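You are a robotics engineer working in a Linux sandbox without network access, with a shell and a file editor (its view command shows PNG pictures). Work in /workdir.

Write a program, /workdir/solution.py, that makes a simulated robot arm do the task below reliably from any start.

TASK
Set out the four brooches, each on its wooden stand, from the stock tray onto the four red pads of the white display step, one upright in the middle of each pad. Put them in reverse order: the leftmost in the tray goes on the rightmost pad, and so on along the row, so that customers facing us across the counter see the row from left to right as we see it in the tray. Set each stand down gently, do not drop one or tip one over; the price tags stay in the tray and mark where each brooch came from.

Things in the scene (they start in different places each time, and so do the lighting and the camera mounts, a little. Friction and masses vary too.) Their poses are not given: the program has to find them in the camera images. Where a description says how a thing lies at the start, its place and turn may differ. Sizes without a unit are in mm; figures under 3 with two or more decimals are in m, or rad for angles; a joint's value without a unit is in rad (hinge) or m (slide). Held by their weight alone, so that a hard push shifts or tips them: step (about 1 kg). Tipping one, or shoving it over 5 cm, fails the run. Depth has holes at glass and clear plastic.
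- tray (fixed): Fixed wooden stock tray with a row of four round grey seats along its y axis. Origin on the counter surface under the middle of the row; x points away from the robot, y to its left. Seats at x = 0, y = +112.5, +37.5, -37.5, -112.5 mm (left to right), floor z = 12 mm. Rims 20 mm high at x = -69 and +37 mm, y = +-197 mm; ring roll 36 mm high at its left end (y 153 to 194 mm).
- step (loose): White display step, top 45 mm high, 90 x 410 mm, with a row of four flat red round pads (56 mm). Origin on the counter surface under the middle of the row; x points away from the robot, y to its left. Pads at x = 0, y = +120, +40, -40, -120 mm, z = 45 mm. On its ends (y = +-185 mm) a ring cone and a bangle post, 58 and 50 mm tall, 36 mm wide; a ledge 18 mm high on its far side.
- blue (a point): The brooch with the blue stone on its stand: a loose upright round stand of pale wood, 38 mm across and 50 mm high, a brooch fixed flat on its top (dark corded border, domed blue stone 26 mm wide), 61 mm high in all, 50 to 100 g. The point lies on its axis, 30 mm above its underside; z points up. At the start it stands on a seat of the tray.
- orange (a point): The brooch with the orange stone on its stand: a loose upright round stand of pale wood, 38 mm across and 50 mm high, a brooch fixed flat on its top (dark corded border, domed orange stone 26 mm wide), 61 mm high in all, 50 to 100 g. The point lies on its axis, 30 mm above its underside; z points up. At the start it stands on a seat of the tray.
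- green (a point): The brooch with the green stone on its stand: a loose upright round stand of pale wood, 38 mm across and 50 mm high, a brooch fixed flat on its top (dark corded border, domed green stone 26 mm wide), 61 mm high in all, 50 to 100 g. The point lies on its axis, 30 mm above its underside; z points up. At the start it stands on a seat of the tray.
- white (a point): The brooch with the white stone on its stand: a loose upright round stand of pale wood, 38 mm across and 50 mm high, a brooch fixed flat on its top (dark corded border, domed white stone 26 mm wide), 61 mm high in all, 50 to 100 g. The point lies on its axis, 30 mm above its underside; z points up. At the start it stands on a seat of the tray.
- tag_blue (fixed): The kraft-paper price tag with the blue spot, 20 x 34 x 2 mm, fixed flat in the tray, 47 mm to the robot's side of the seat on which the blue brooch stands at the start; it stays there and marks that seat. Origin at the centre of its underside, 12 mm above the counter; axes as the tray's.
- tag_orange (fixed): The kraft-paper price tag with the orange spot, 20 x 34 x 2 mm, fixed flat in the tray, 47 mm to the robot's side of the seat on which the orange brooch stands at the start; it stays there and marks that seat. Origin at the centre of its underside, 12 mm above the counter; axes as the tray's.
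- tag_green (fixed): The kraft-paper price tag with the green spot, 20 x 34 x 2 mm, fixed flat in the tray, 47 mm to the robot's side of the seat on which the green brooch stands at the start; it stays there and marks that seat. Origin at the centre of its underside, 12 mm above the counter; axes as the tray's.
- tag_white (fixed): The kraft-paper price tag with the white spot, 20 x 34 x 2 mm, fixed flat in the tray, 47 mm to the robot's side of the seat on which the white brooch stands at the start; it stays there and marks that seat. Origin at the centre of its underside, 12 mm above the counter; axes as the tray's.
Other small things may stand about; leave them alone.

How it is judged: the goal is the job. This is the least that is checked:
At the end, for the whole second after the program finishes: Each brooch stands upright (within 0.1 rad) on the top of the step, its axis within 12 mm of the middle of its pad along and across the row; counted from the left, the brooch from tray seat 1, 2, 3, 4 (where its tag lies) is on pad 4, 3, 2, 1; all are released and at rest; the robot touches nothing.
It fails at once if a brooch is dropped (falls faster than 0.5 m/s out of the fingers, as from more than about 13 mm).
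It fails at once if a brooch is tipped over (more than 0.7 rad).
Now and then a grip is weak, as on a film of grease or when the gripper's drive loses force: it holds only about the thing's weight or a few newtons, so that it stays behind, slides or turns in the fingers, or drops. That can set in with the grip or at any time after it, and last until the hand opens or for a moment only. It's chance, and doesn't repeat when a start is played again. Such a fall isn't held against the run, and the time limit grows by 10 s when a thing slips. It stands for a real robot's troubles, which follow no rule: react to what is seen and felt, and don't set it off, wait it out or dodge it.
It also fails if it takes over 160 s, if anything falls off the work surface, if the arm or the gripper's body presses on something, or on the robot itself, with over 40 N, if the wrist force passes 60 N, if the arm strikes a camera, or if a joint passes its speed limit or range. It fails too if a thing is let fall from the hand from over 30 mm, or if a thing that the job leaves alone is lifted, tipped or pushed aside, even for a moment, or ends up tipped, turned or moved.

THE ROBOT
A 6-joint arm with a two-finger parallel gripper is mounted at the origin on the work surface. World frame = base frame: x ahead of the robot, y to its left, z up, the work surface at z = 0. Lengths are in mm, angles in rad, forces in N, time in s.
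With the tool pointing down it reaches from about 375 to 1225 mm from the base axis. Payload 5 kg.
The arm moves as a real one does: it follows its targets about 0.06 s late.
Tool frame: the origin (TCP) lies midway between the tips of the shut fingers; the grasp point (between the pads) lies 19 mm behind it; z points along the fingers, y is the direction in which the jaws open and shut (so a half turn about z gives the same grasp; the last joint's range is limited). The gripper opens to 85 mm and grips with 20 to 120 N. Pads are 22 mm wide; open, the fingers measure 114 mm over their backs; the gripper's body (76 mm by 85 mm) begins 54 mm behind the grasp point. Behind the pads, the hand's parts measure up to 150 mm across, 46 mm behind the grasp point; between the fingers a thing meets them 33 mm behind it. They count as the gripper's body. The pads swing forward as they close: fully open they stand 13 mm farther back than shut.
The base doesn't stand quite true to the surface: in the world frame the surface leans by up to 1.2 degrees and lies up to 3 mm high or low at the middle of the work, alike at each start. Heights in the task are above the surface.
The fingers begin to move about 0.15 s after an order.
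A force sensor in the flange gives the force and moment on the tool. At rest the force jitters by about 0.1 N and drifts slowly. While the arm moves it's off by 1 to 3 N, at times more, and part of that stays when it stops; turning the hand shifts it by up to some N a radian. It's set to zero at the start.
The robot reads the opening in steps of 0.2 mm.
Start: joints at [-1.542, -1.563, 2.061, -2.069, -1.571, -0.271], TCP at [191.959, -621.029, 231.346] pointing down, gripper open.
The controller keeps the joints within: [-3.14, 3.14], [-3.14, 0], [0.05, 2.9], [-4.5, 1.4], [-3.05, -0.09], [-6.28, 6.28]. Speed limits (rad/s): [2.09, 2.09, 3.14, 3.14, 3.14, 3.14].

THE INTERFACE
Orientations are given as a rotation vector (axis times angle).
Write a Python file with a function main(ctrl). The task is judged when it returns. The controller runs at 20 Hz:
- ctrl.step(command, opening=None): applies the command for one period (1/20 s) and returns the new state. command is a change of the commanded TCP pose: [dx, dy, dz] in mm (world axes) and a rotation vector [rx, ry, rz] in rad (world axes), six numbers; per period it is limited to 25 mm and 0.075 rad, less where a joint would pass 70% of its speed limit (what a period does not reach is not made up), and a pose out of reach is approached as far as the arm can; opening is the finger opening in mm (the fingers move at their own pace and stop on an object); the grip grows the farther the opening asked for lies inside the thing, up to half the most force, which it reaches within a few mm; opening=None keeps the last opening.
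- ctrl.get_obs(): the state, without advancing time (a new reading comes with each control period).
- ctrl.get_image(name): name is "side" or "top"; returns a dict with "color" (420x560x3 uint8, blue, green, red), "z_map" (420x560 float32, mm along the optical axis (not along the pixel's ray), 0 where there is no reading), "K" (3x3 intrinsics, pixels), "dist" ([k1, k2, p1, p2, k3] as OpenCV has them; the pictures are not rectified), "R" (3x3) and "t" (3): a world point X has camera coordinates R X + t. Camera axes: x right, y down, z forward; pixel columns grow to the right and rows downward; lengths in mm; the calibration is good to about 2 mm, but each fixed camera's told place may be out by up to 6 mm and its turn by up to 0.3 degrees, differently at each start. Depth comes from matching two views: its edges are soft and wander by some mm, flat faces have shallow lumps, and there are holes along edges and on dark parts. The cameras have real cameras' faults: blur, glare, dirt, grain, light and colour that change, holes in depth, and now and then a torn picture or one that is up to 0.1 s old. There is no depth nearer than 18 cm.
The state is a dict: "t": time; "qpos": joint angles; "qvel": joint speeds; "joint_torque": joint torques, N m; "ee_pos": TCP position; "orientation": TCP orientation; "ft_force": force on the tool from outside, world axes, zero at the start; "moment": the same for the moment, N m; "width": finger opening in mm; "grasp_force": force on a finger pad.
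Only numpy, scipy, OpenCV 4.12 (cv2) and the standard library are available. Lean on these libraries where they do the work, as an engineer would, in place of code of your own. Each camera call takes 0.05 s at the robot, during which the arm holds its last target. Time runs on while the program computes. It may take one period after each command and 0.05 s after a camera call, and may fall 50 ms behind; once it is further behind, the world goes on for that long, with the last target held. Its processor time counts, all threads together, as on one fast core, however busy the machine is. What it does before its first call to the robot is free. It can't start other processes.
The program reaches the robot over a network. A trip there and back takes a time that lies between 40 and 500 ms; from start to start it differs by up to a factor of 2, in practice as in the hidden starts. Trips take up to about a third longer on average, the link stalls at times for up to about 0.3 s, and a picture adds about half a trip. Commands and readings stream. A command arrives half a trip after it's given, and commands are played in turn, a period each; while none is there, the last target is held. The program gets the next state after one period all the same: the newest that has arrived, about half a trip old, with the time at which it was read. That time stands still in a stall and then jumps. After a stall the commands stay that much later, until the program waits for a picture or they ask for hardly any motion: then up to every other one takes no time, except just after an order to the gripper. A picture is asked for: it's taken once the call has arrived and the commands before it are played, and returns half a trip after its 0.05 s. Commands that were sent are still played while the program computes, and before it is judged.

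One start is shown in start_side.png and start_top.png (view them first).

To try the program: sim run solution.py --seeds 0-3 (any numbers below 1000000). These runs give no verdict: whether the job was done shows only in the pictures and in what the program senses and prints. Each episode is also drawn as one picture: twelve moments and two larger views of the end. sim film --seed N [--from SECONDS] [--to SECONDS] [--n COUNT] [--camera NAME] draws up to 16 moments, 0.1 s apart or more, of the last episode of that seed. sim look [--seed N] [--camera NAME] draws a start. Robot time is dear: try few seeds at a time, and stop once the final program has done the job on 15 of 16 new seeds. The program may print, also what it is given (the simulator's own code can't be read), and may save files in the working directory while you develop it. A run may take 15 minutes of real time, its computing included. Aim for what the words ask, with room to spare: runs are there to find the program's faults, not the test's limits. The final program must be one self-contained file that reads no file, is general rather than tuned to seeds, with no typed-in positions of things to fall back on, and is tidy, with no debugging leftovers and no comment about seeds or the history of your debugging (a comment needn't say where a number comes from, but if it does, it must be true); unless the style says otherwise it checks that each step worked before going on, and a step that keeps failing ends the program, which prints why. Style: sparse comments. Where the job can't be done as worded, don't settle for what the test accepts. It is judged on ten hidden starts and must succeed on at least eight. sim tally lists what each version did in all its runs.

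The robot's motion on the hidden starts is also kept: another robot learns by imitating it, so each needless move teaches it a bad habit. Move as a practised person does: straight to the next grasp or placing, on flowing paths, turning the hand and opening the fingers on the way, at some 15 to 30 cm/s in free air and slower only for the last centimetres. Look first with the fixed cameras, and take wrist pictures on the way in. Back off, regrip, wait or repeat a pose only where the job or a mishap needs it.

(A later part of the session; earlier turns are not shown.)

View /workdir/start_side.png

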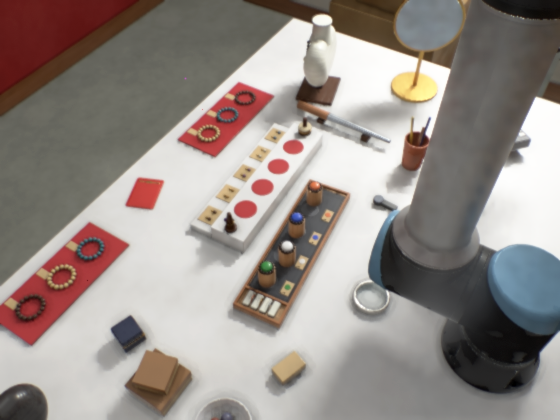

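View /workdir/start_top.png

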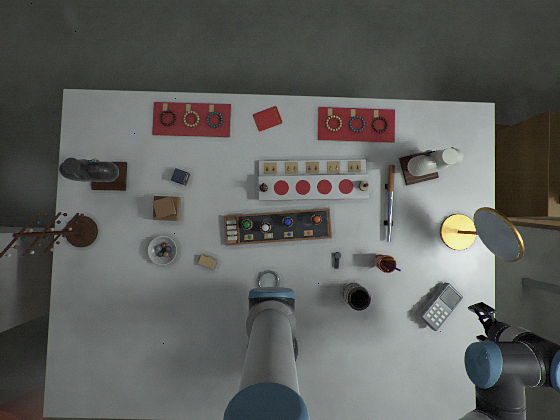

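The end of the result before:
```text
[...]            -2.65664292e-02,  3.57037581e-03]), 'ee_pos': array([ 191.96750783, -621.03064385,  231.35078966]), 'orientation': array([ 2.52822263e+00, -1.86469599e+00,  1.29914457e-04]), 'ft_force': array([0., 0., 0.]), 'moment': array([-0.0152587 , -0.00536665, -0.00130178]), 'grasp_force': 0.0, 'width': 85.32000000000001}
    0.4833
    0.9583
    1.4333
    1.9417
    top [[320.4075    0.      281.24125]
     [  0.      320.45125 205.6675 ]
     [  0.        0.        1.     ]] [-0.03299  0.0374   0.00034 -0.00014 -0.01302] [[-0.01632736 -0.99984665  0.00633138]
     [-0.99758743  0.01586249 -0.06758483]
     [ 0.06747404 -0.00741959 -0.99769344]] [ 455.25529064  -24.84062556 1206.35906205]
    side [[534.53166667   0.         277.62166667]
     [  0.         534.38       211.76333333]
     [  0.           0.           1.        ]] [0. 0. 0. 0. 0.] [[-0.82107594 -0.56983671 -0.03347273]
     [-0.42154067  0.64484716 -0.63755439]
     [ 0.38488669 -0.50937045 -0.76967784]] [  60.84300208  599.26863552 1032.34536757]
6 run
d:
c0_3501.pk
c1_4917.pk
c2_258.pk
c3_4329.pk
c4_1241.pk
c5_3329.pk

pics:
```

```bash
cd /workdir; cat > v.py <<'E'
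import pickle,glob,cv2,numpy as np
Ds=[pickle.load(open(f,'rb')) for f in sorted(glob.glob('d/c*.pk'))]
for n in ['top','side']:
    ims=[D[n][0]['color'] for D in Ds]
    cv2.imwrite(n+'.png',np.vstack([np.hstack(ims[:3]),np.hstack(ims[3:6])]))
E
python3 v.py
```

View /workdir/top.png

View /workdir/side.png

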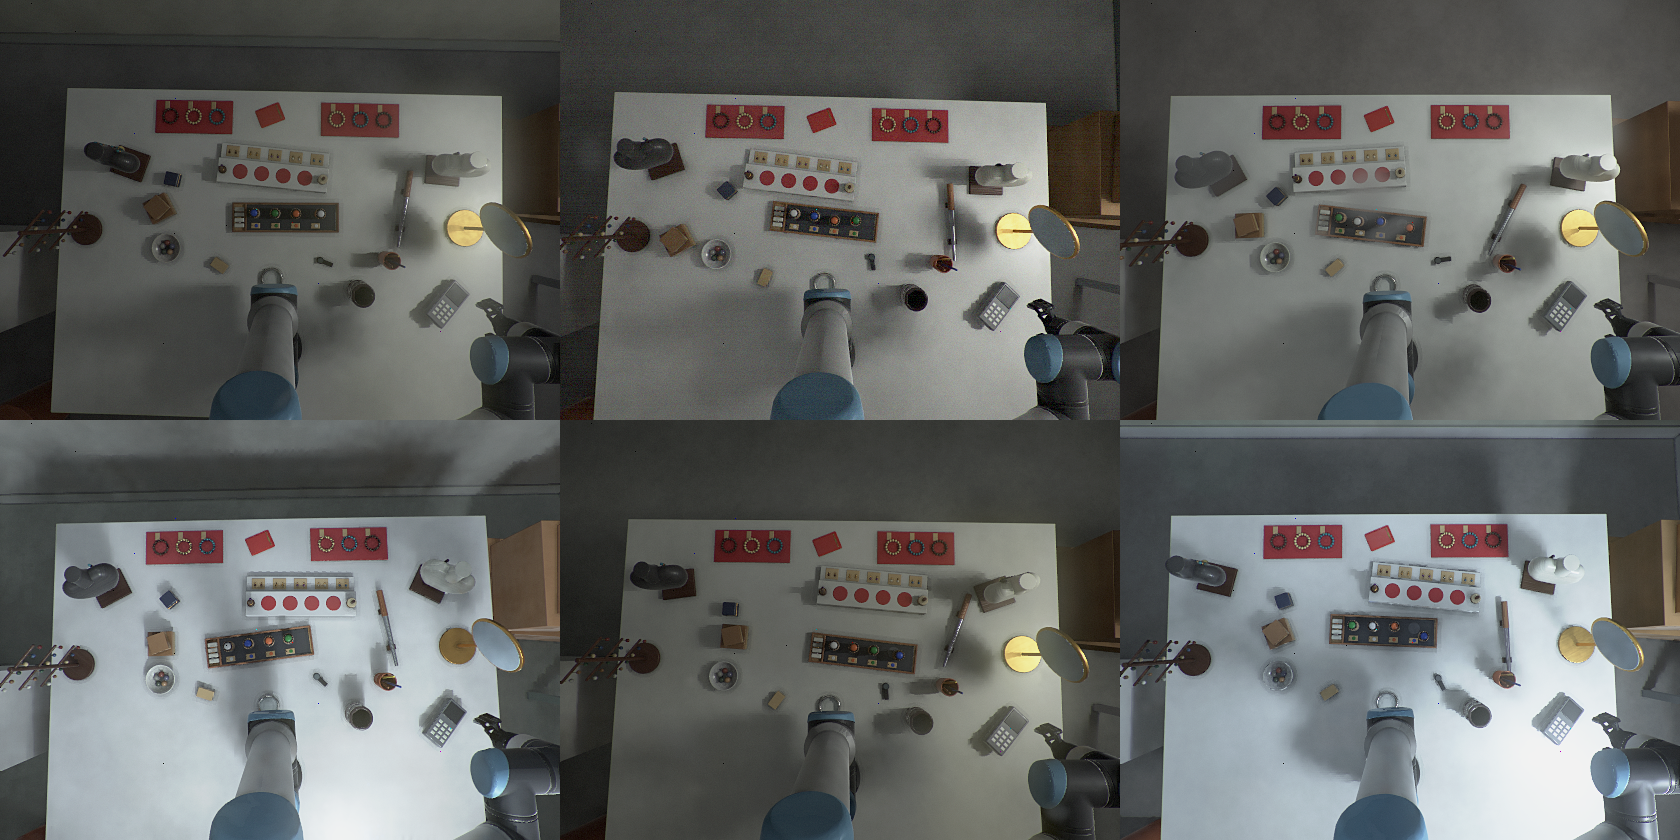

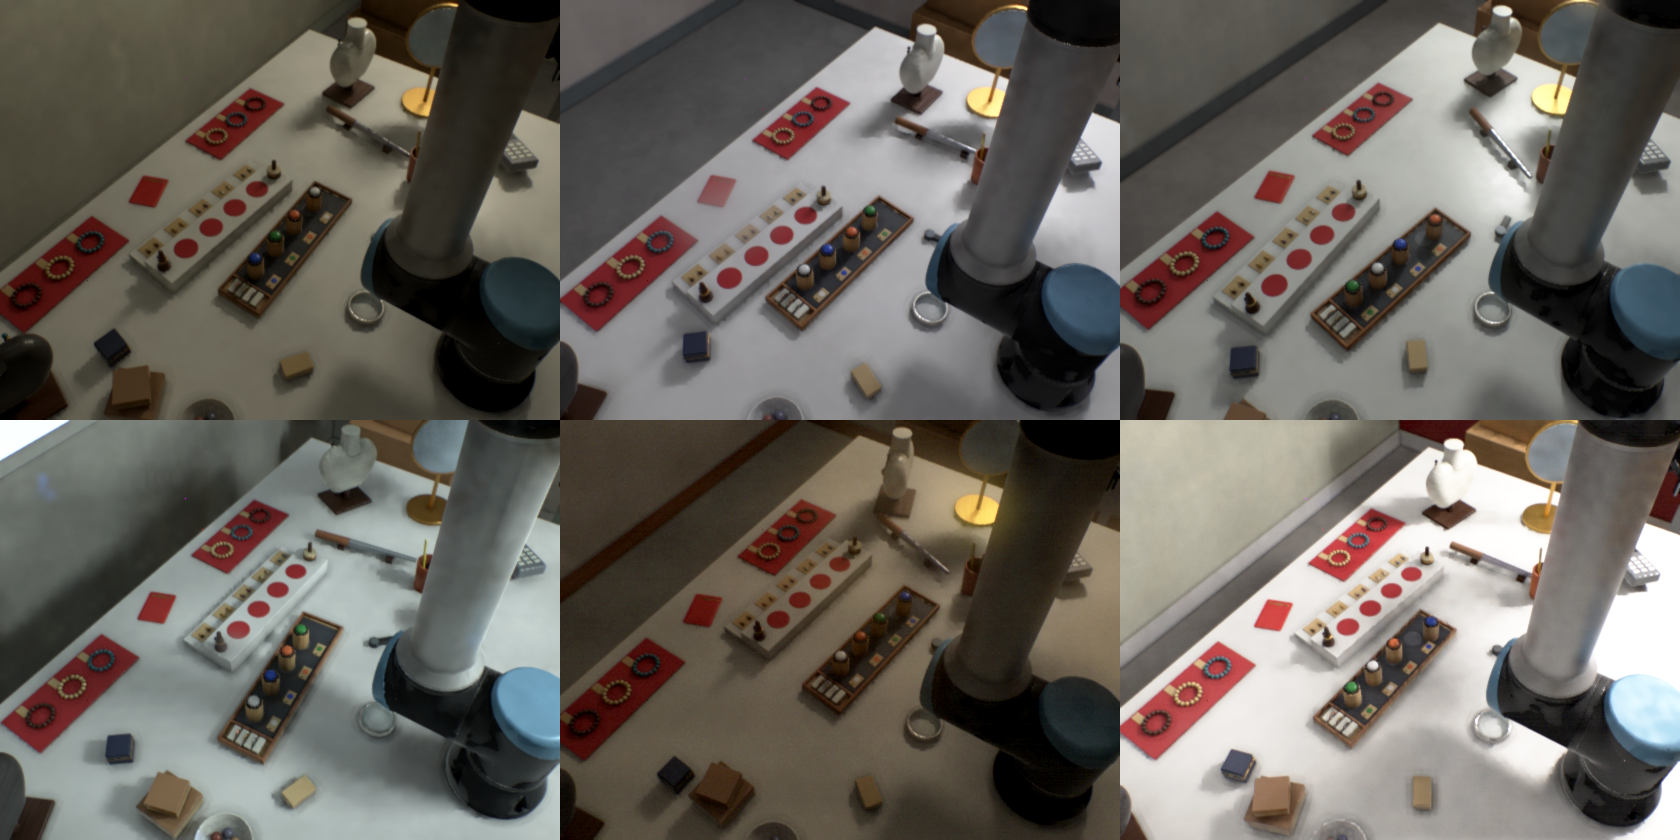

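```bash
cd /workdir; cat > v.py <<'E'
import pickle,glob,cv2,numpy as np
Ds=[pickle.load(open(f,'rb')) for f in sorted(glob.glob('d/c*.pk'))]
def g(im):
    im=im.astype(float); return (np.clip(im/np.percentile(im,97),0,1)**.7*255).astype(np.uint8)
ims=[cv2.resize(g(D['top'][0]['color'][135:260,175:385]),None,fx=4,fy=4,interpolation=cv2.INTER_CUBIC) for D in Ds]
cv2.imwrite('top.png',np.vstack([np.hstack(ims[i:i+2]) for i in (0,2,4)]))
ims=[cv2.resize(g(D['side'][0]['color'][110:360,110:370]),None,fx=2.6,fy=2.6,interpolation=cv2.INTER_CUBIC) for D in Ds]
cv2.imwrite('side.png',np.vstack([np.hstack(ims[i:i+3]) for i in (0,3)]))
def cloud(i):
    v,u=np.mgrid[:420,:560]
    p=cv2.undistortPoints(np.stack([u,v],-1).reshape(-1,1,2).astype(np.float32),i['K'],np.array(i['dist'])).reshape(420,560,2)
    z=i['z_map'];P=np.dstack([p*z[...,None],z]);W=(P-i['t'])@i['R'];W[z==0]=np.nan;return W
def col(W):
    c=cv2.applyColorMap(np.clip((np.nan_to_num(W[...,2])+20)*2.2,0,255).astype(np.uint8),cv2.COLORMAP_TURBO);c[np.isnan(W[...,2])]=0;return c
ims=[cv2.resize(col(cloud(D['top'][0]))[135:260,175:385],None,fx=4,fy=4,interpolation=0) for D in Ds]
cv2.imwrite('topz.png',np.vstack([np.hstack(ims[i:i+2]) for i in (0,2,4)]))
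ims=[cv2.resize(col(cloud(D['side'][0]))[110:360,110:370],None,fx=2.6,fy=2.6,interpolation=0) for D in Ds]
cv2.imwrite('sidez.png',np.vstack([np.hstack(ims[i:i+3]) for i in (0,3)]))
E
python3 v.py
```

View /workdir/top.png

View /workdir/side.png

View /workdir/topz.png

View /workdir/sidez.png

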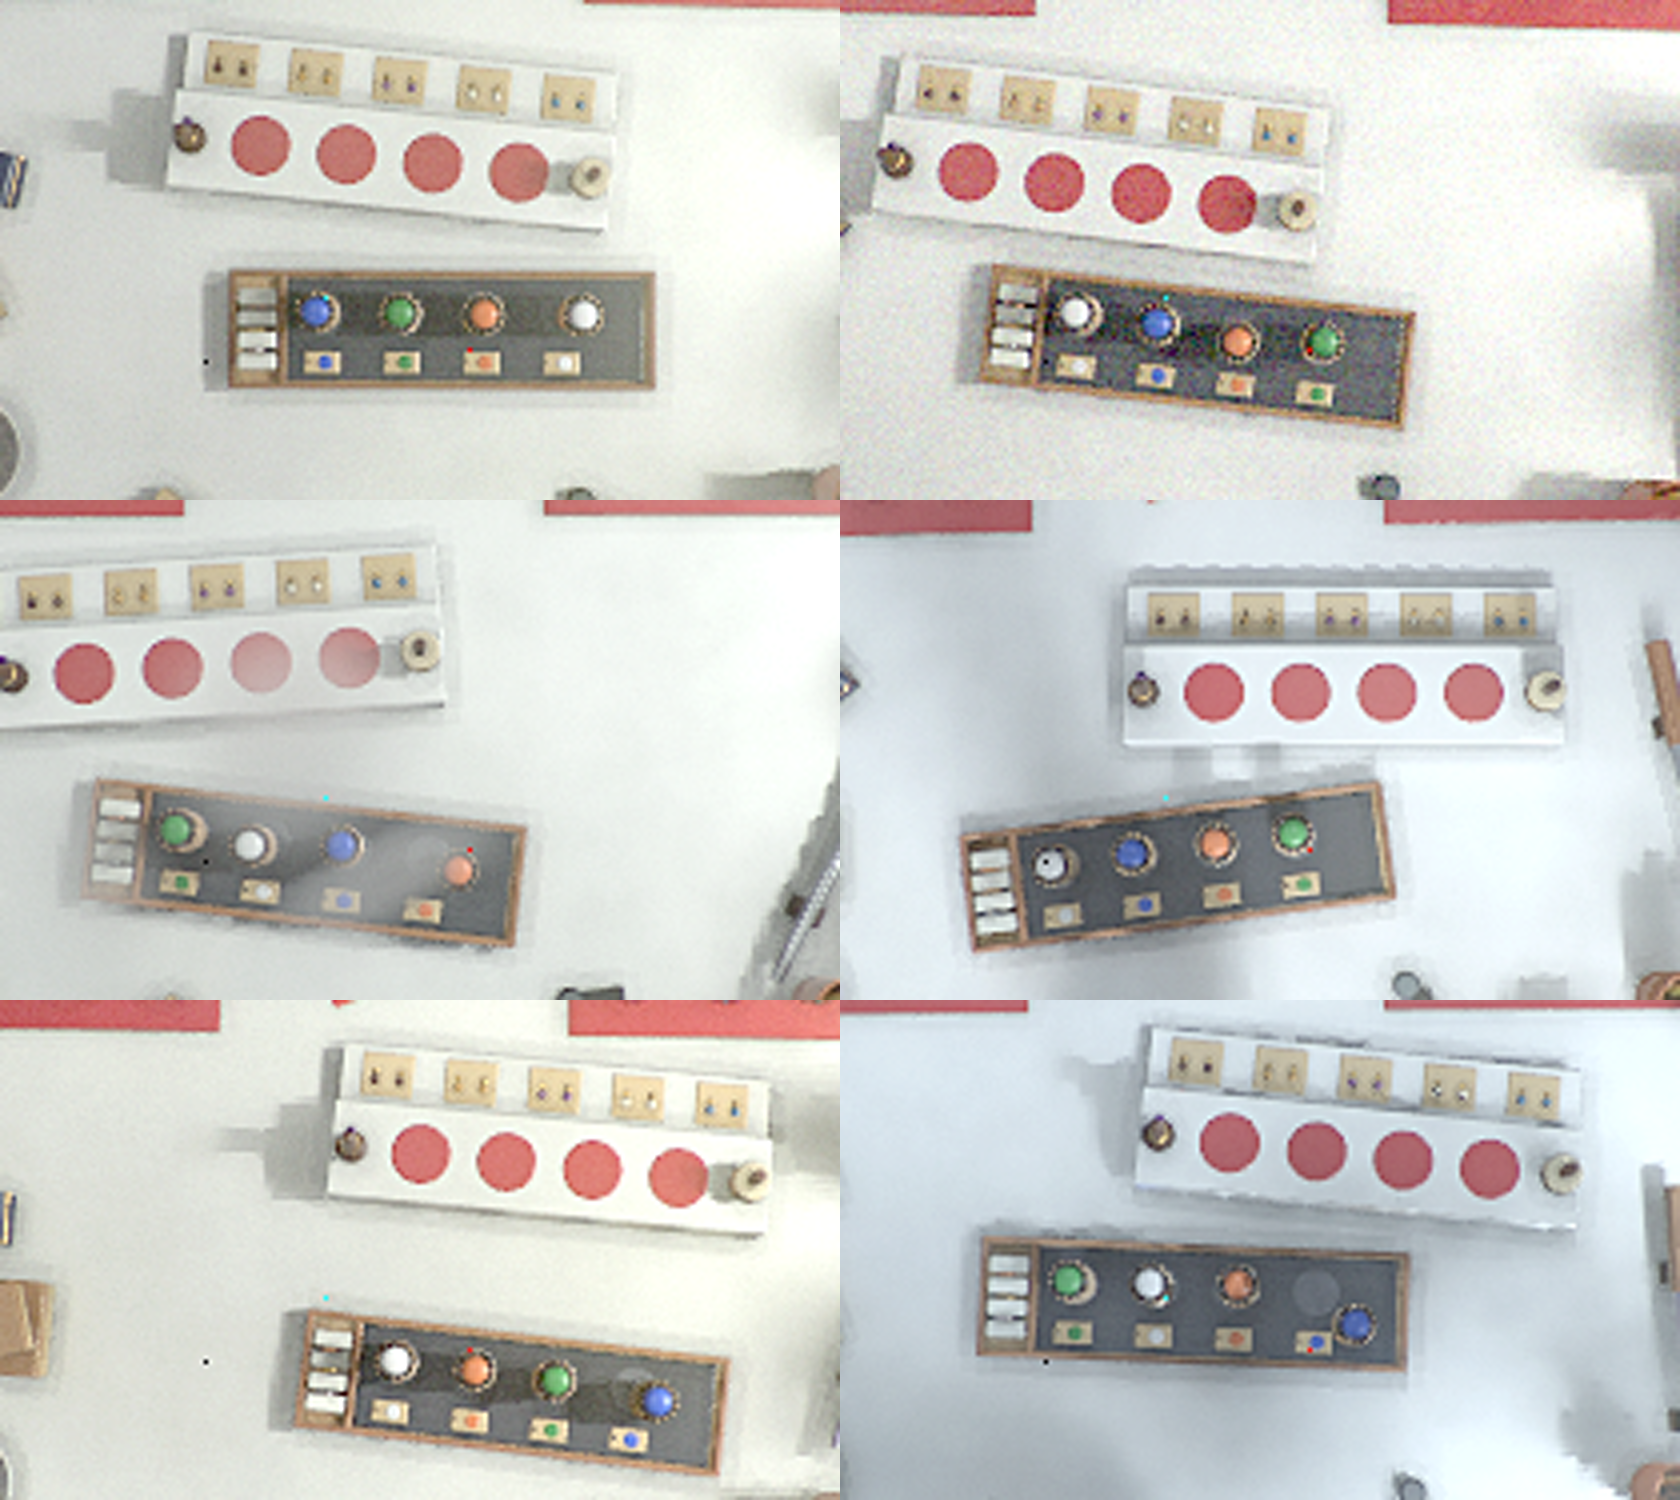

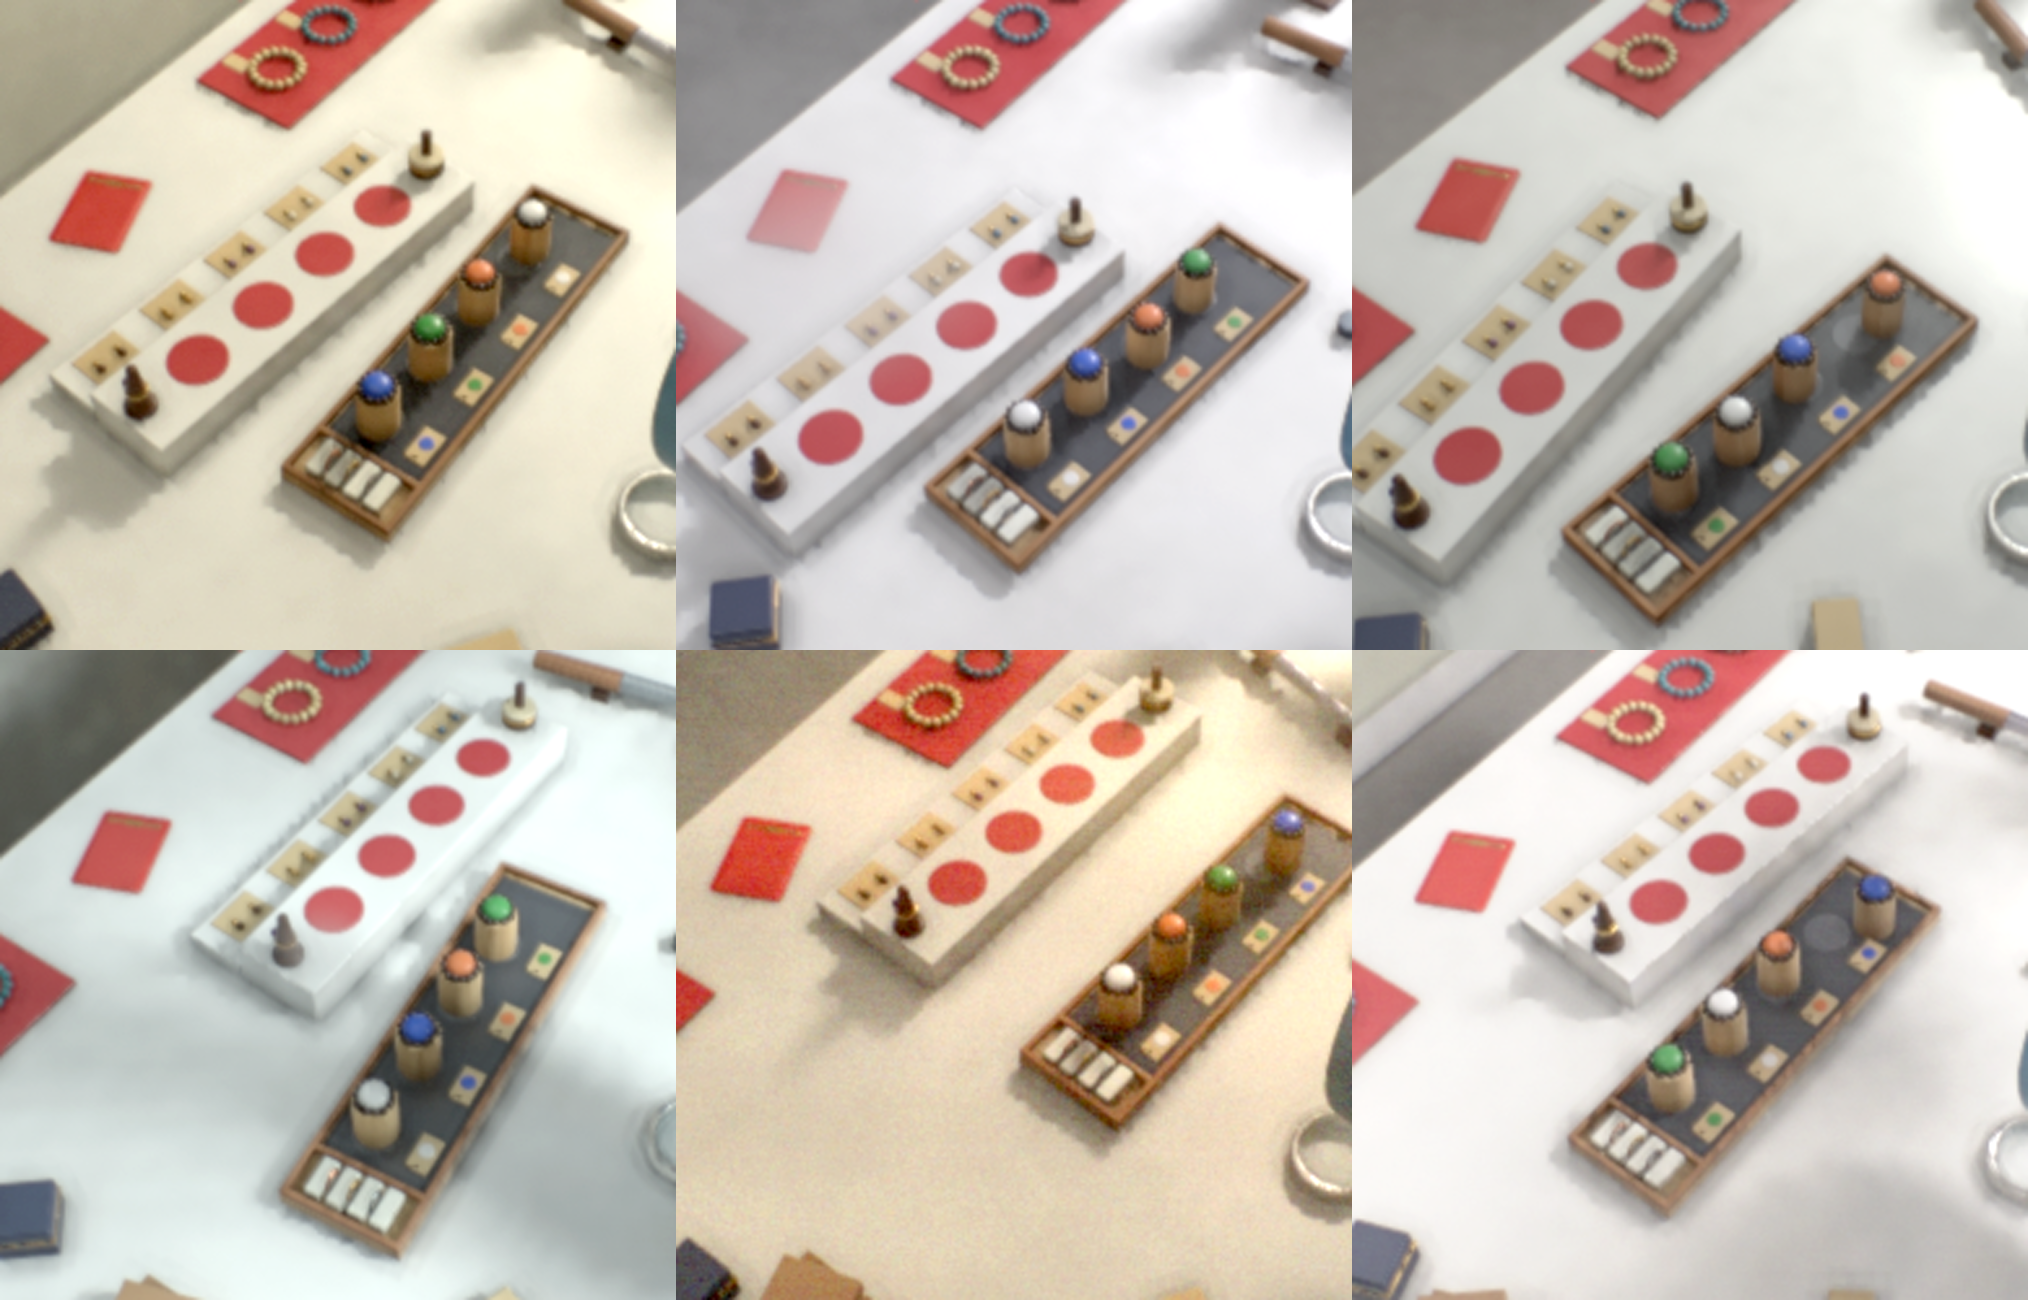

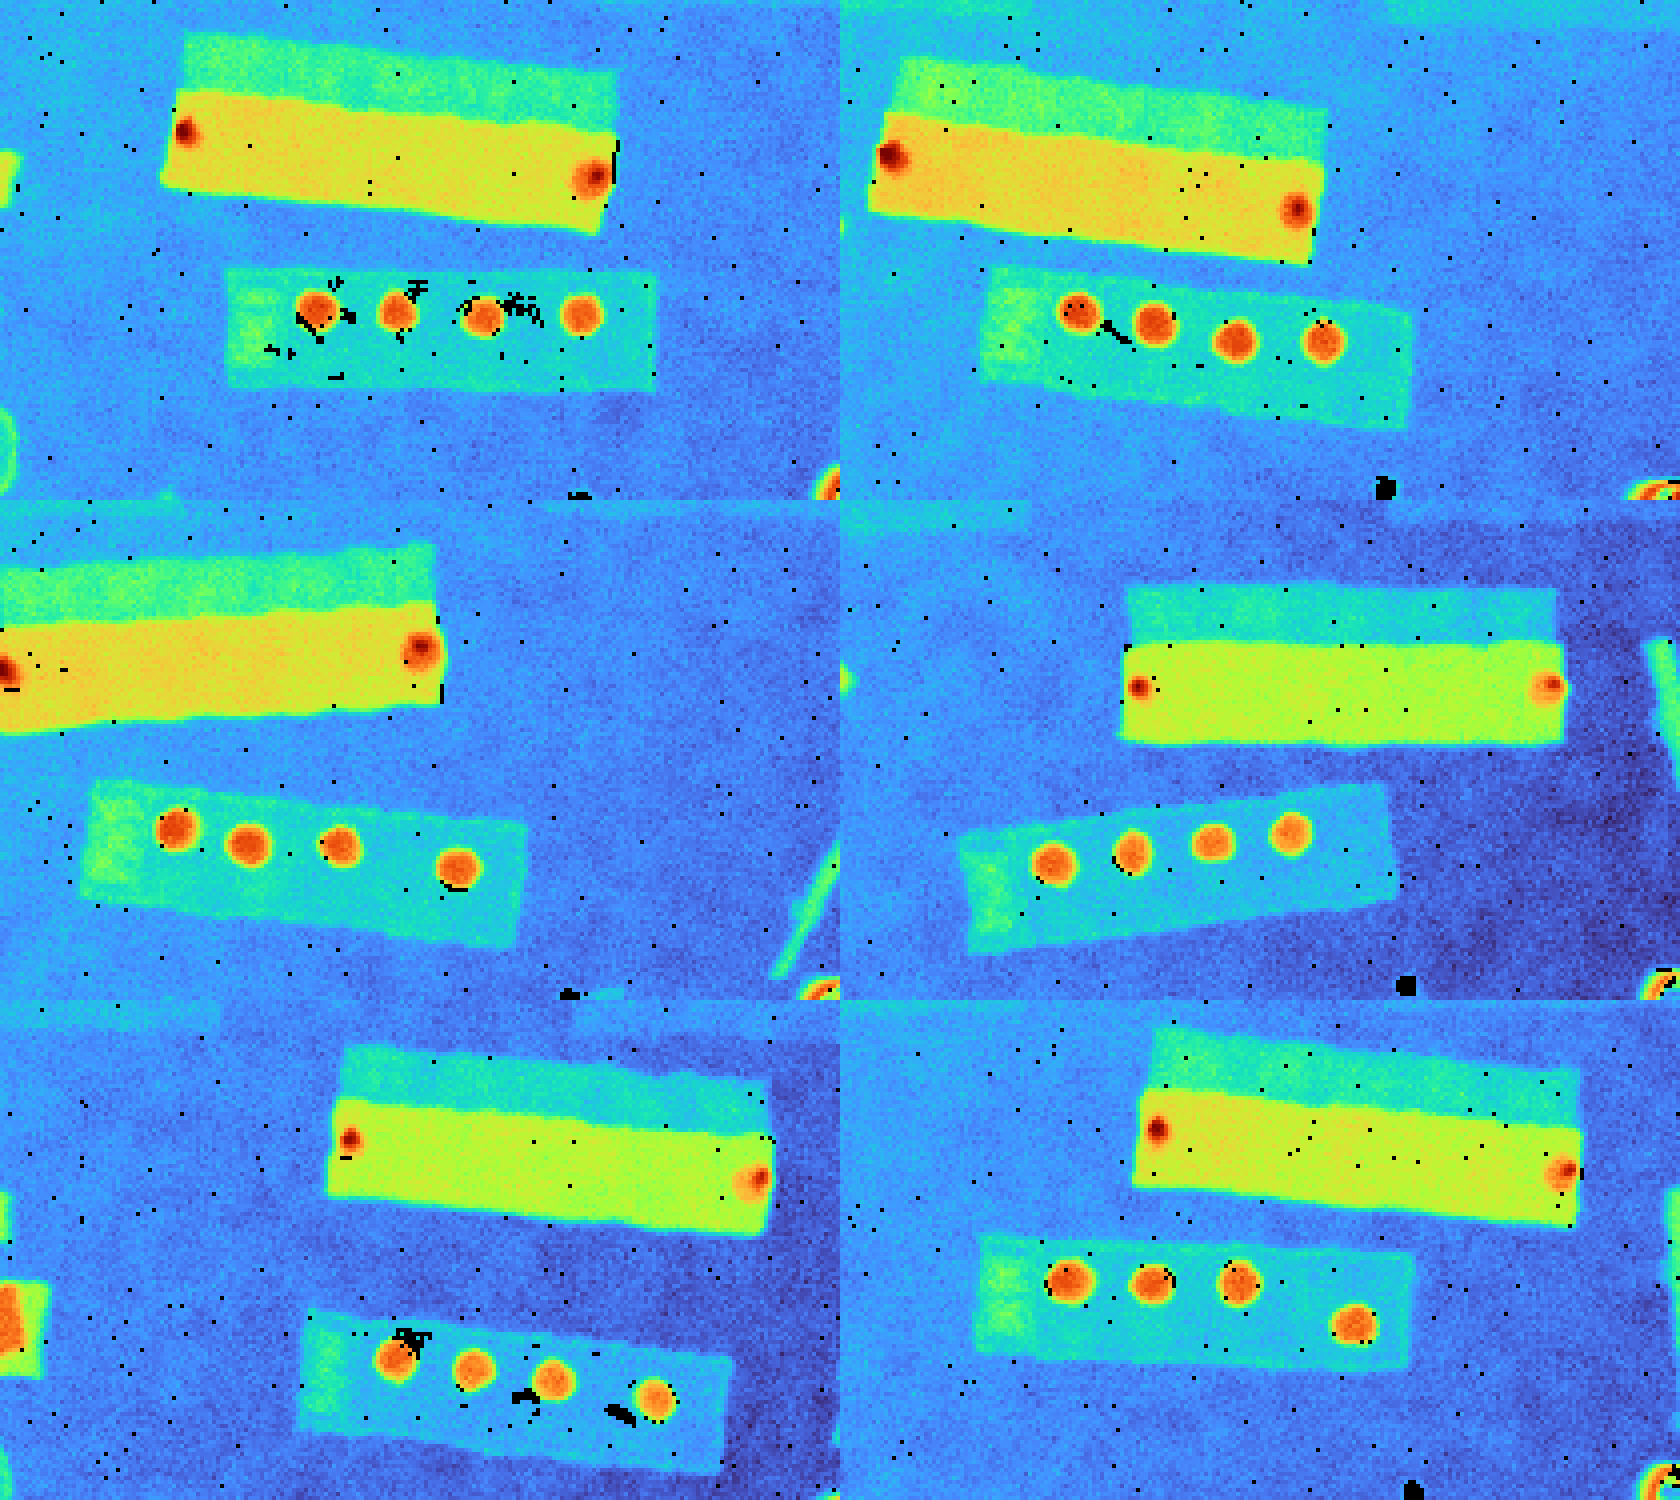

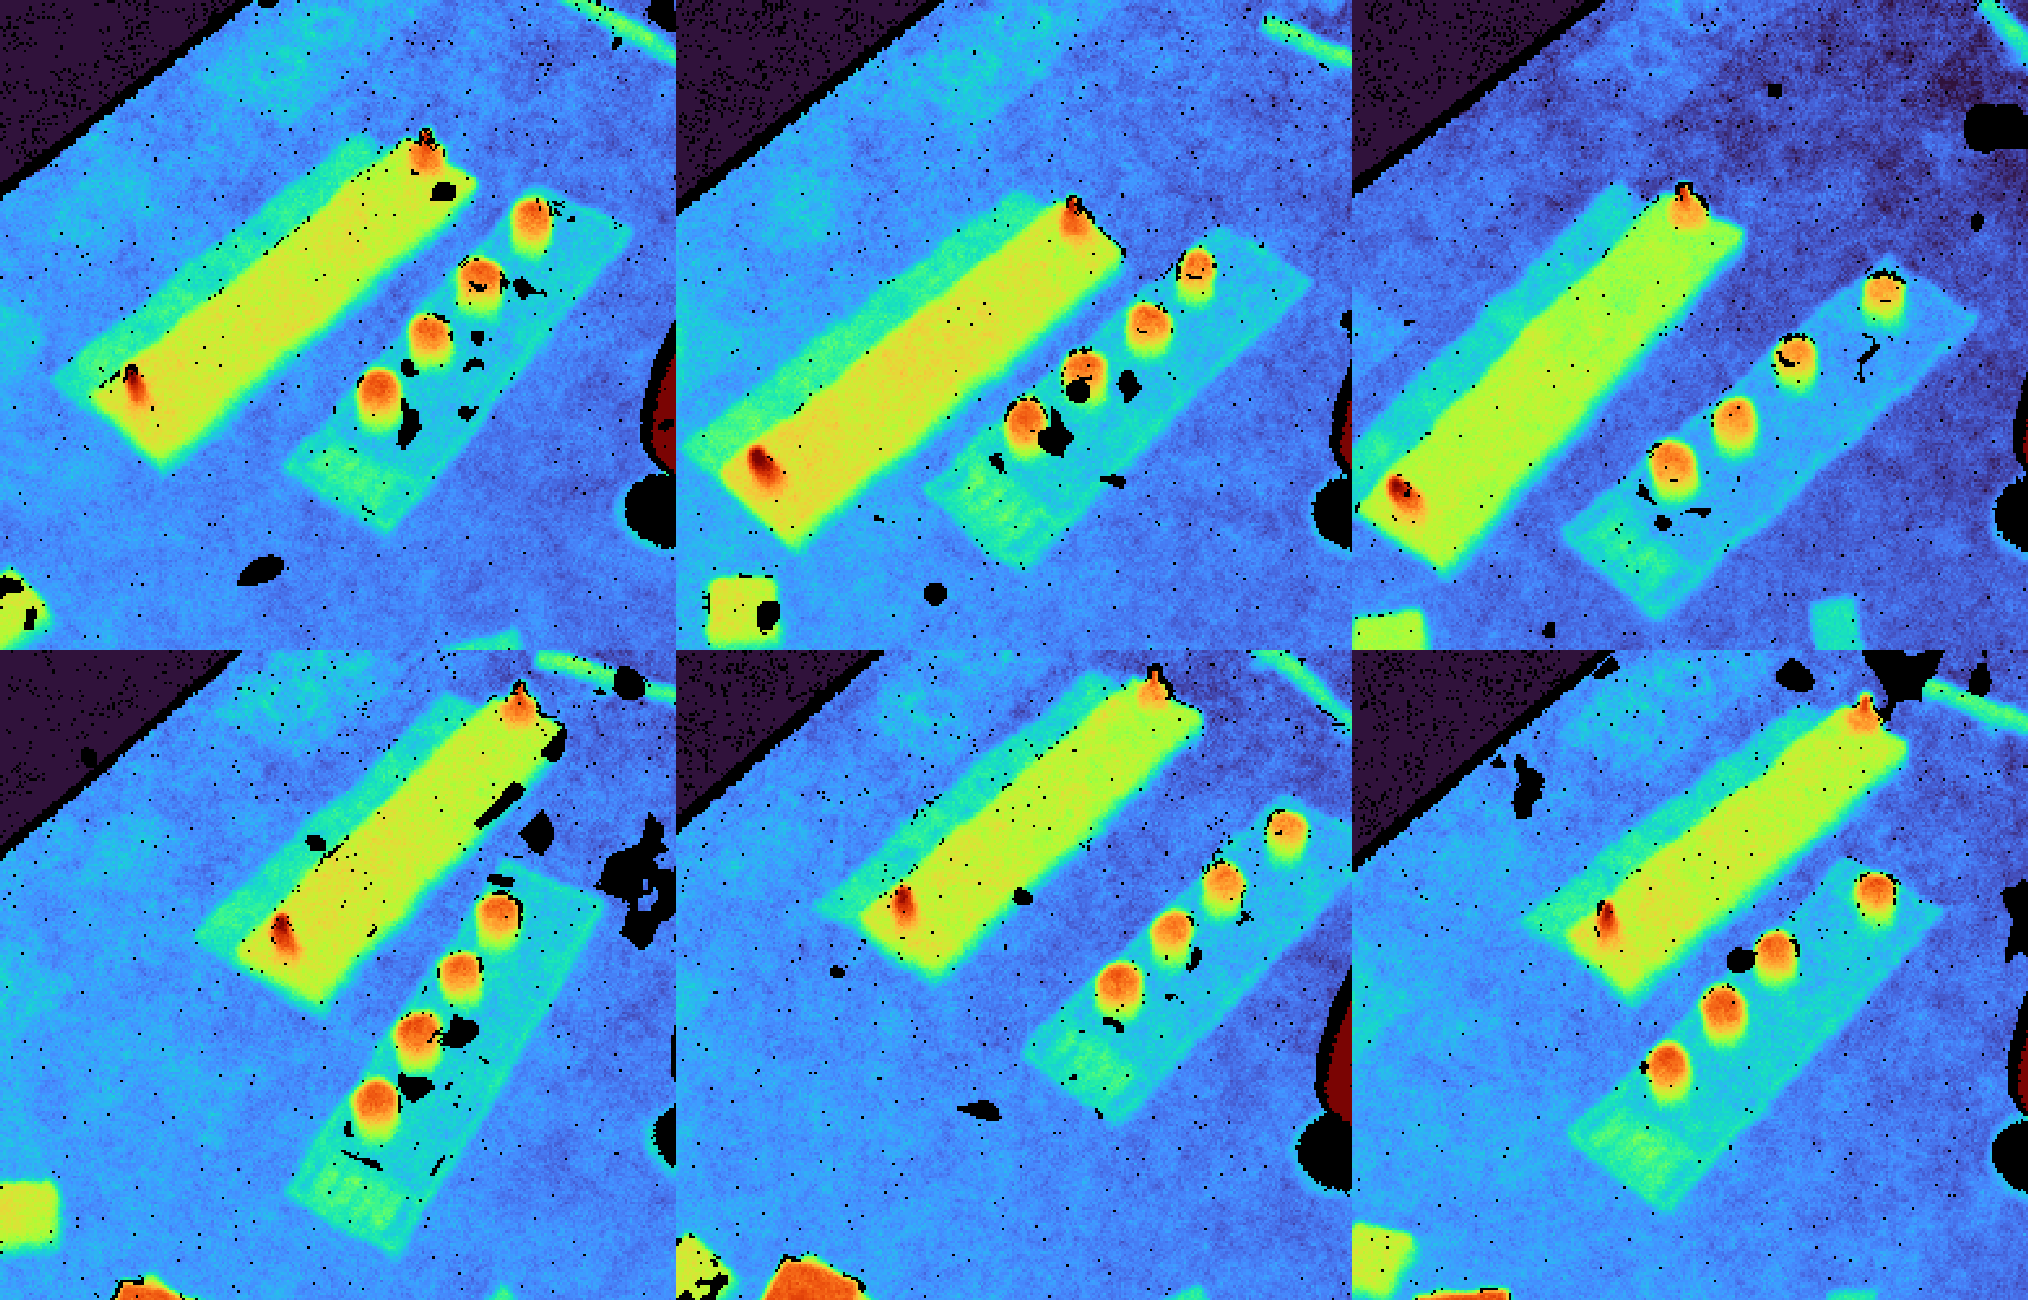

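```bash
cd /workdir; cat > a.py <<'E'
import pickle,glob,cv2,numpy as np
np.set_printoptions(precision=2,suppress=True,linewidth=160)
Ds=[pickle.load(open(f,'rb')) for f in sorted(glob.glob('d/c*.pk'))]
def cloud(i):
    v,u=np.mgrid[:420,:560]
    p=cv2.undistortPoints(np.stack([u,v],-1).reshape(-1,1,2).astype(np.float32),i['K'],np.array(i['dist'])).reshape(420,560,2)
    z=i['z_map'];P=np.dstack([p*z[...,None],z]);W=(P-i['t'])@i['R'];W[z==0]=np.nan;return W
def plane(W):
    P=W.reshape(-1,3);P=P[(P[:,0]>200)&(P[:,0]<900)&(abs(P[:,1])<450)&(abs(P[:,2])<25)]
    A=np.c_[(P[:,0]-600)/1000,P[:,1]/1000,np.ones(len(P))];m=np.ones(len(P),bool)
    for th in (10,6,4,4,4,4):
        c=np.linalg.lstsq(A[m],P[m,2],rcond=None)[0];r=P[:,2]-A@c;m=abs(r)<th
    return c,r[m].std()
rows=[]
for n in ['top','side']:
  row=[]
  for D in Ds:
    o=[]
    for i in D[n]:
        W=cloud(i);c,s=plane(W);h=W[...,2]-(c[0]*(W[...,0]-600)/1000+c[1]*W[...,1]/1000+c[2])
        o+=[c,round(s,2)]
    print(n,*o)
    im=cv2.applyColorMap(np.clip((np.nan_to_num(h)+8)*16,0,255).astype(np.uint8),cv2.COLORMAP_TURBO);row.append(im)
  rows+=[np.hstack(row[:3]),np.hstack(row[3:])]
cv2.imwrite('res.png',np.vstack(rows))
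E
python3 a.py
```

View /workdir/res.png

```text
top [11.14  8.59  3.61] 2.02 [11.46  8.86  3.65] 2.03
top [14.21 11.73  4.89] 2.02 [14.15 11.77  4.83] 2.01
top [11.35 13.26  2.75] 2.0 [11.27 13.45  2.63] 2.0
top [11.28 15.63 -2.1 ] 2.04 [11.3  15.85 -2.07] 2.03
top [10.54 11.02 -2.41] 2.03 [10.07 11.14 -2.55] 2.01
top [12.17 11.43  0.71] 2.02 [11.67 11.41  0.76] 2.03
side [12.98  5.47  0.5 ] 2.04 [12.18  6.28  0.29] 2.04
side [18.01 13.23  0.67] 2.06 [17.42 14.07  0.56] 2.04
side [ 9.11 14.52 -6.66] 2.04 [ 8.58 14.03 -6.61] 2.04
side [ 9.51 11.06  1.33] 2.03 [ 9.63 10.23  1.44] 2.04
side [10.95 13.27  0.05] 2.03 [10.73 13.51  0.01] 2.03
side [14.56 14.1   0.27] 2.05 [14.53 13.42  0.4 ] 2.05
```

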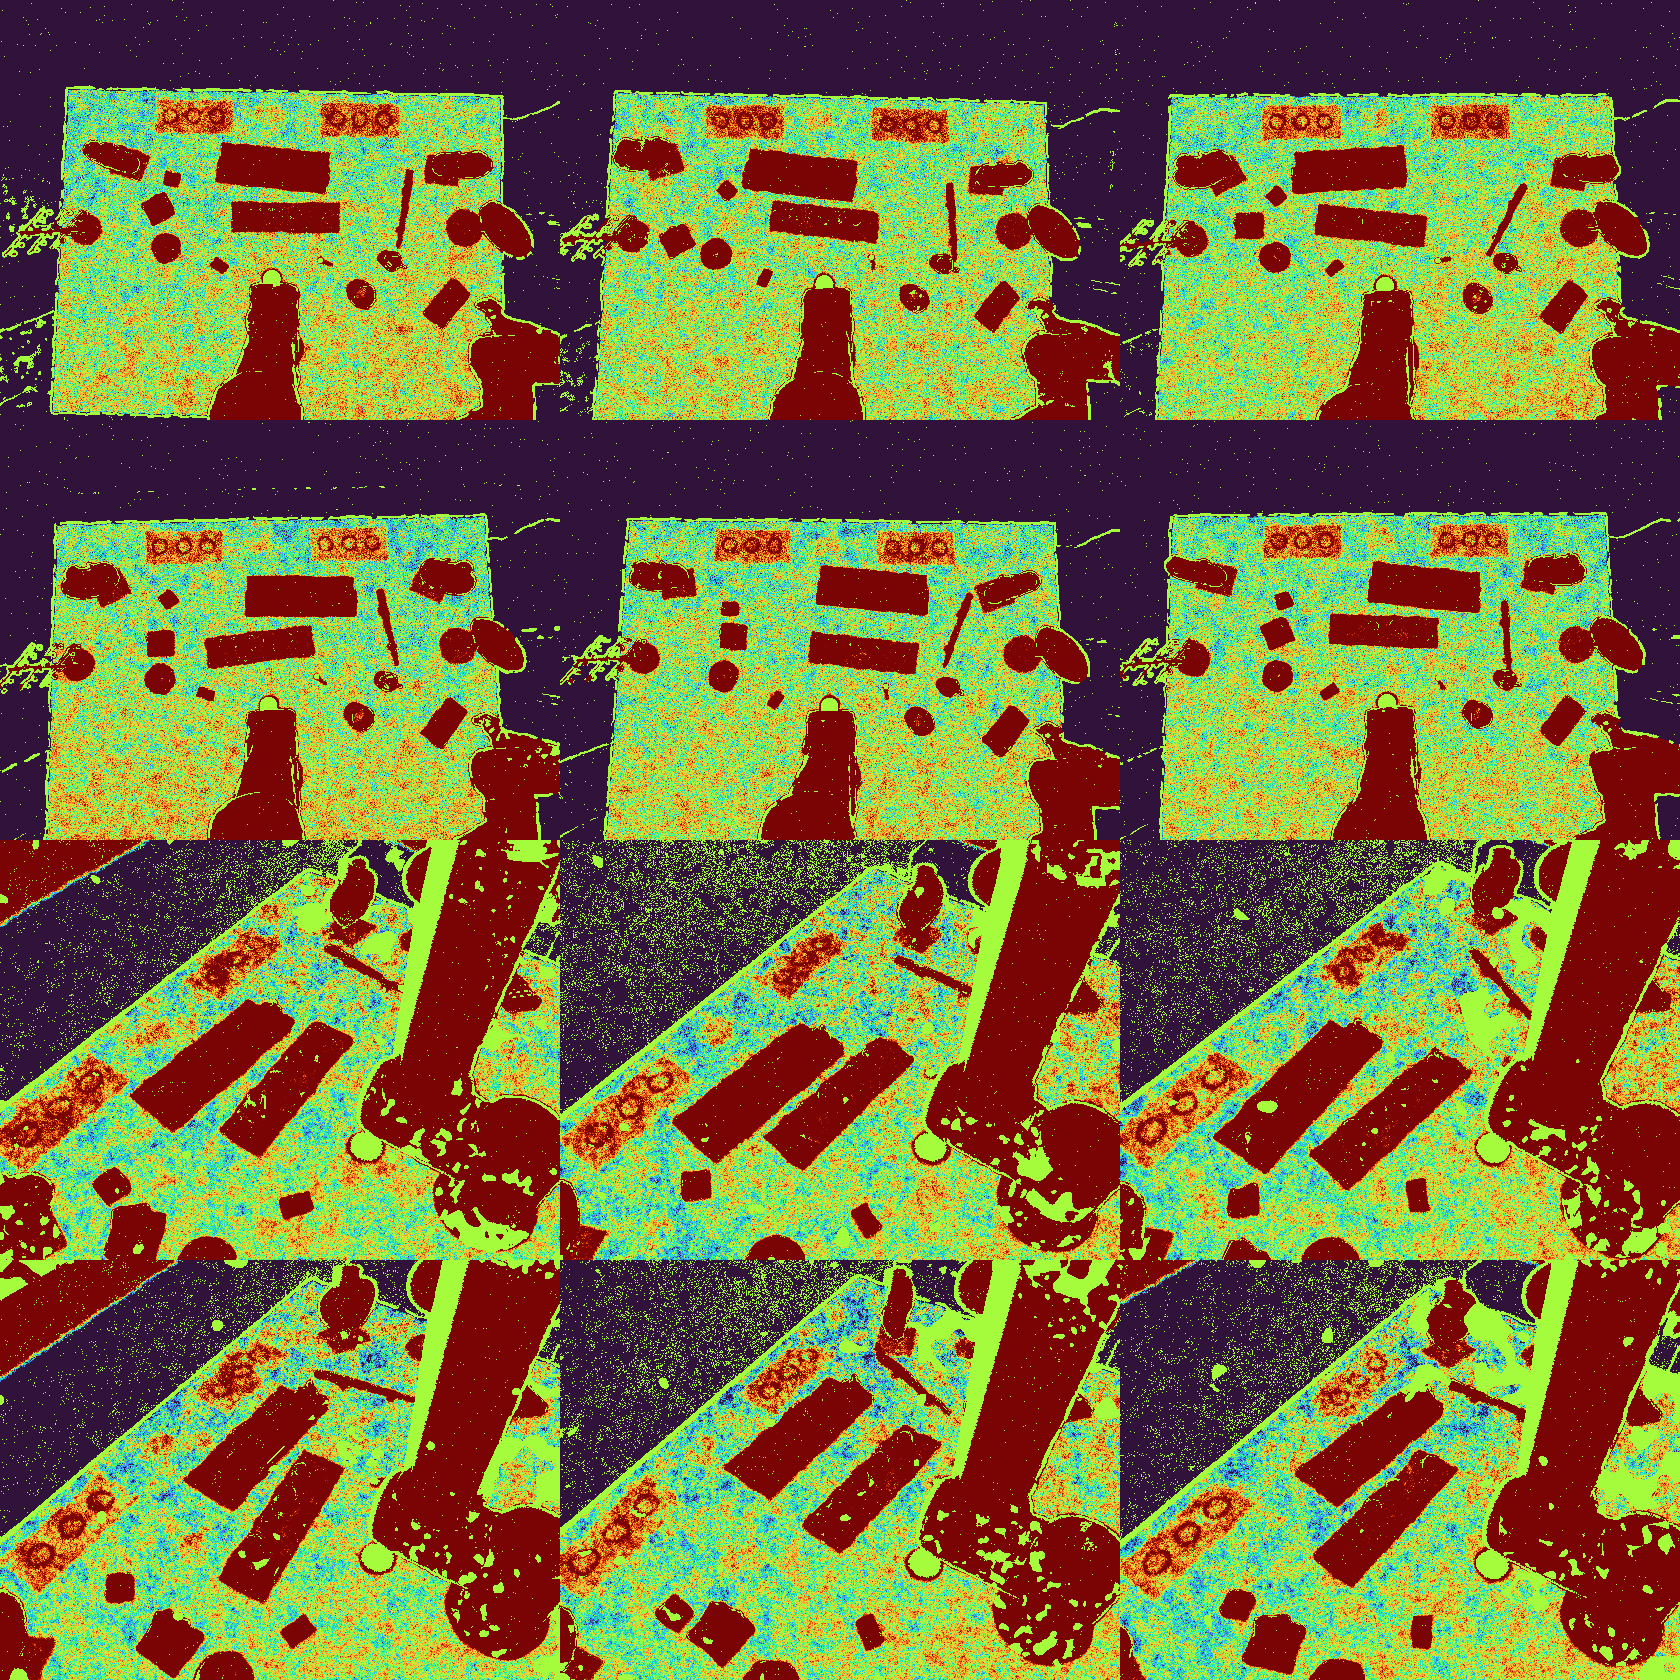

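```bash
cd /workdir; cat > b.py <<'E'
exec(open('a.py').read().split('rows=[]')[0])
from scipy.optimize import least_squares
def ortho(i,c,h,x0,y0,nx,ny,res=1.):
    # pixel (col,row) -> world (x0+col,y0+row)
    O=np.array([x0,y0,c[0]*(x0-600)/1000+c[1]*y0/1000+c[2]])+h*np.array([-c[0]/1000,-c[1]/1000,1])
    H=np.c_[i['R']@np.array([1,0,c[0]/1000])*res,i['R']@np.array([0,1,c[1]/1000])*res,i['R']@O+i['t']]
    m=cv2.initUndistortRectifyMap(i['K'],np.array(i['dist']),np.linalg.inv(H),np.eye(3),(nx,ny),cv2.CV_32FC1)
    return cv2.remap(i['color'],*m,cv2.INTER_CUBIC).astype(np.float32)
def redblobs(i,c,h,lo,hi):
    im=cv2.GaussianBlur(ortho(i,c,h,500,-500,600,1000),(0,0),1.5)
    r=(im[...,2]-im[...,1])/(im[...,2]+im[...,1]+10)
    m=(r>0.25).astype(np.uint8)
    if lo>3000: m=cv2.morphologyEx(m,cv2.MORPH_CLOSE,np.ones((5,5)))
    out=[]
    for k in cv2.findContours(m,cv2.RETR_EXTERNAL,cv2.CHAIN_APPROX_NONE)[0]:
        a=cv2.contourArea(k)
        if lo<a<hi:
            M=cv2.moments(k);out.append([500+M['m10']/a,-500+M['m01']/a,a])
    return np.array(sorted(out,key=lambda p:p[1]))
for D in Ds:
  print()
  for n in ['top','side']:
    i=D[n][0];W=cloud(i);c,s=plane(W)
    P=W.reshape(-1,3);P=P[(np.hypot(P[:,0]-176,P[:,1]+5)<80)&(P[:,2]>330)&(P[:,2]<640)]
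    def f(p):
        ax=p[:2]+np.outer(P[:,2]-480,p[2:4])/1000
        return np.hypot(*(P[:,:2]-ax).T)-p[4]
    r=least_squares(f,[176,-5,0,0,55],loss='cauchy',f_scale=1.5)
    print(n,len(P),'cyl',r.x,'mad %.2f'%np.median(abs(r.fun)),'plane',c)
    b=redblobs(i,c,45,2000,2900);print('   pads',b[:,:2].ravel(),b[:,2].mean())
    b=redblobs(i,c,3,5000,50000);print('   mats',b.ravel())
E
python3 b.py
```

```text

top 2016 cyl [178.46   0.03   2.55  -9.23  53.49] mad 0.52 plane [11.14  8.59  3.61]
   pads [ 888.74 -412.6   651.02  145.46] 2115.25
   mats [  863.38  -292.23 21837.5    877.82    42.04  6610.5    863.21   347.69 29678.  ]
side 12799 cyl [176.41   3.08   0.57  -0.78  54.66] mad 0.78 plane [12.98  5.47  0.5 ]
   pads [632.87 -93.32 639.57 -13.22 646.31  66.65 652.91 146.58] 2069.875
   mats [  862.09  -311.13 29416.5    878.64    44.95  6797.5    862.4    344.76 29544.5 ]

top 1976 cyl [181.27   3.27  -1.38  -7.35  54.84] mad 0.49 plane [14.21 11.73  4.89]
   pads [622.56   2.19 631.05  81.64 639.4  161.12 647.99 240.6 ] 2103.375
   mats [  869.16  -307.31 32763.5    883.38    46.7   6802.     867.02   348.55 28335.5 ]
side 12218 cyl [183.44   8.13 -10.17 -12.88  54.09] mad 0.82 plane [18.01 13.23  0.67]
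   pads [649.96 246.69] 2050.5
   mats [  869.    -299.5  28272.     868.01   360.64 28661.  ]

top 2308 cyl [181.17   4.64   1.78  -7.55  54.84] mad 0.57 plane [11.35 13.26  2.75]
   pads [649.67 272.16] 2037.5
   mats [  868.56  -287.22 32868.     881.74    46.19  6720.5    866.45   345.39 27316.5 ]
side 13961 cyl [175.56   1.34   5.87 -11.55  54.91] mad 0.73 plane [ 9.11 14.52 -6.66]
   pads [650.8  112.02 646.22 191.8  641.9  271.74] 2017.8333333333333
   mats [  857.59  -306.66 27271.     873.35    48.76  6532.5    856.72   350.02 29017.  ]

top 1961 cyl [174.63   9.79   2.46 -15.36  53.29] mad 0.47 plane [11.28 15.63 -2.1 ]
   pads [629.    24.93] 2069.0
   mats [  857.15  -297.91 26765.5    873.      55.35  6688.     858.45   354.24 31138.  ]
side 13230 cyl [176.23   3.56   3.59  -6.98  54.57] mad 0.77 plane [ 9.51 11.06  1.33]
Traceback (most recent call last):
  File "/workdir/b.py", line 30, in <module>
    b=redblobs(i,c,45,2000,2900);print('   pads',b[:,:2].ravel(),b[:,2].mean())
                                                 ~^^^^^^
IndexError: too many indices for array: array is 1-dimensional, but 2 were indexed
```

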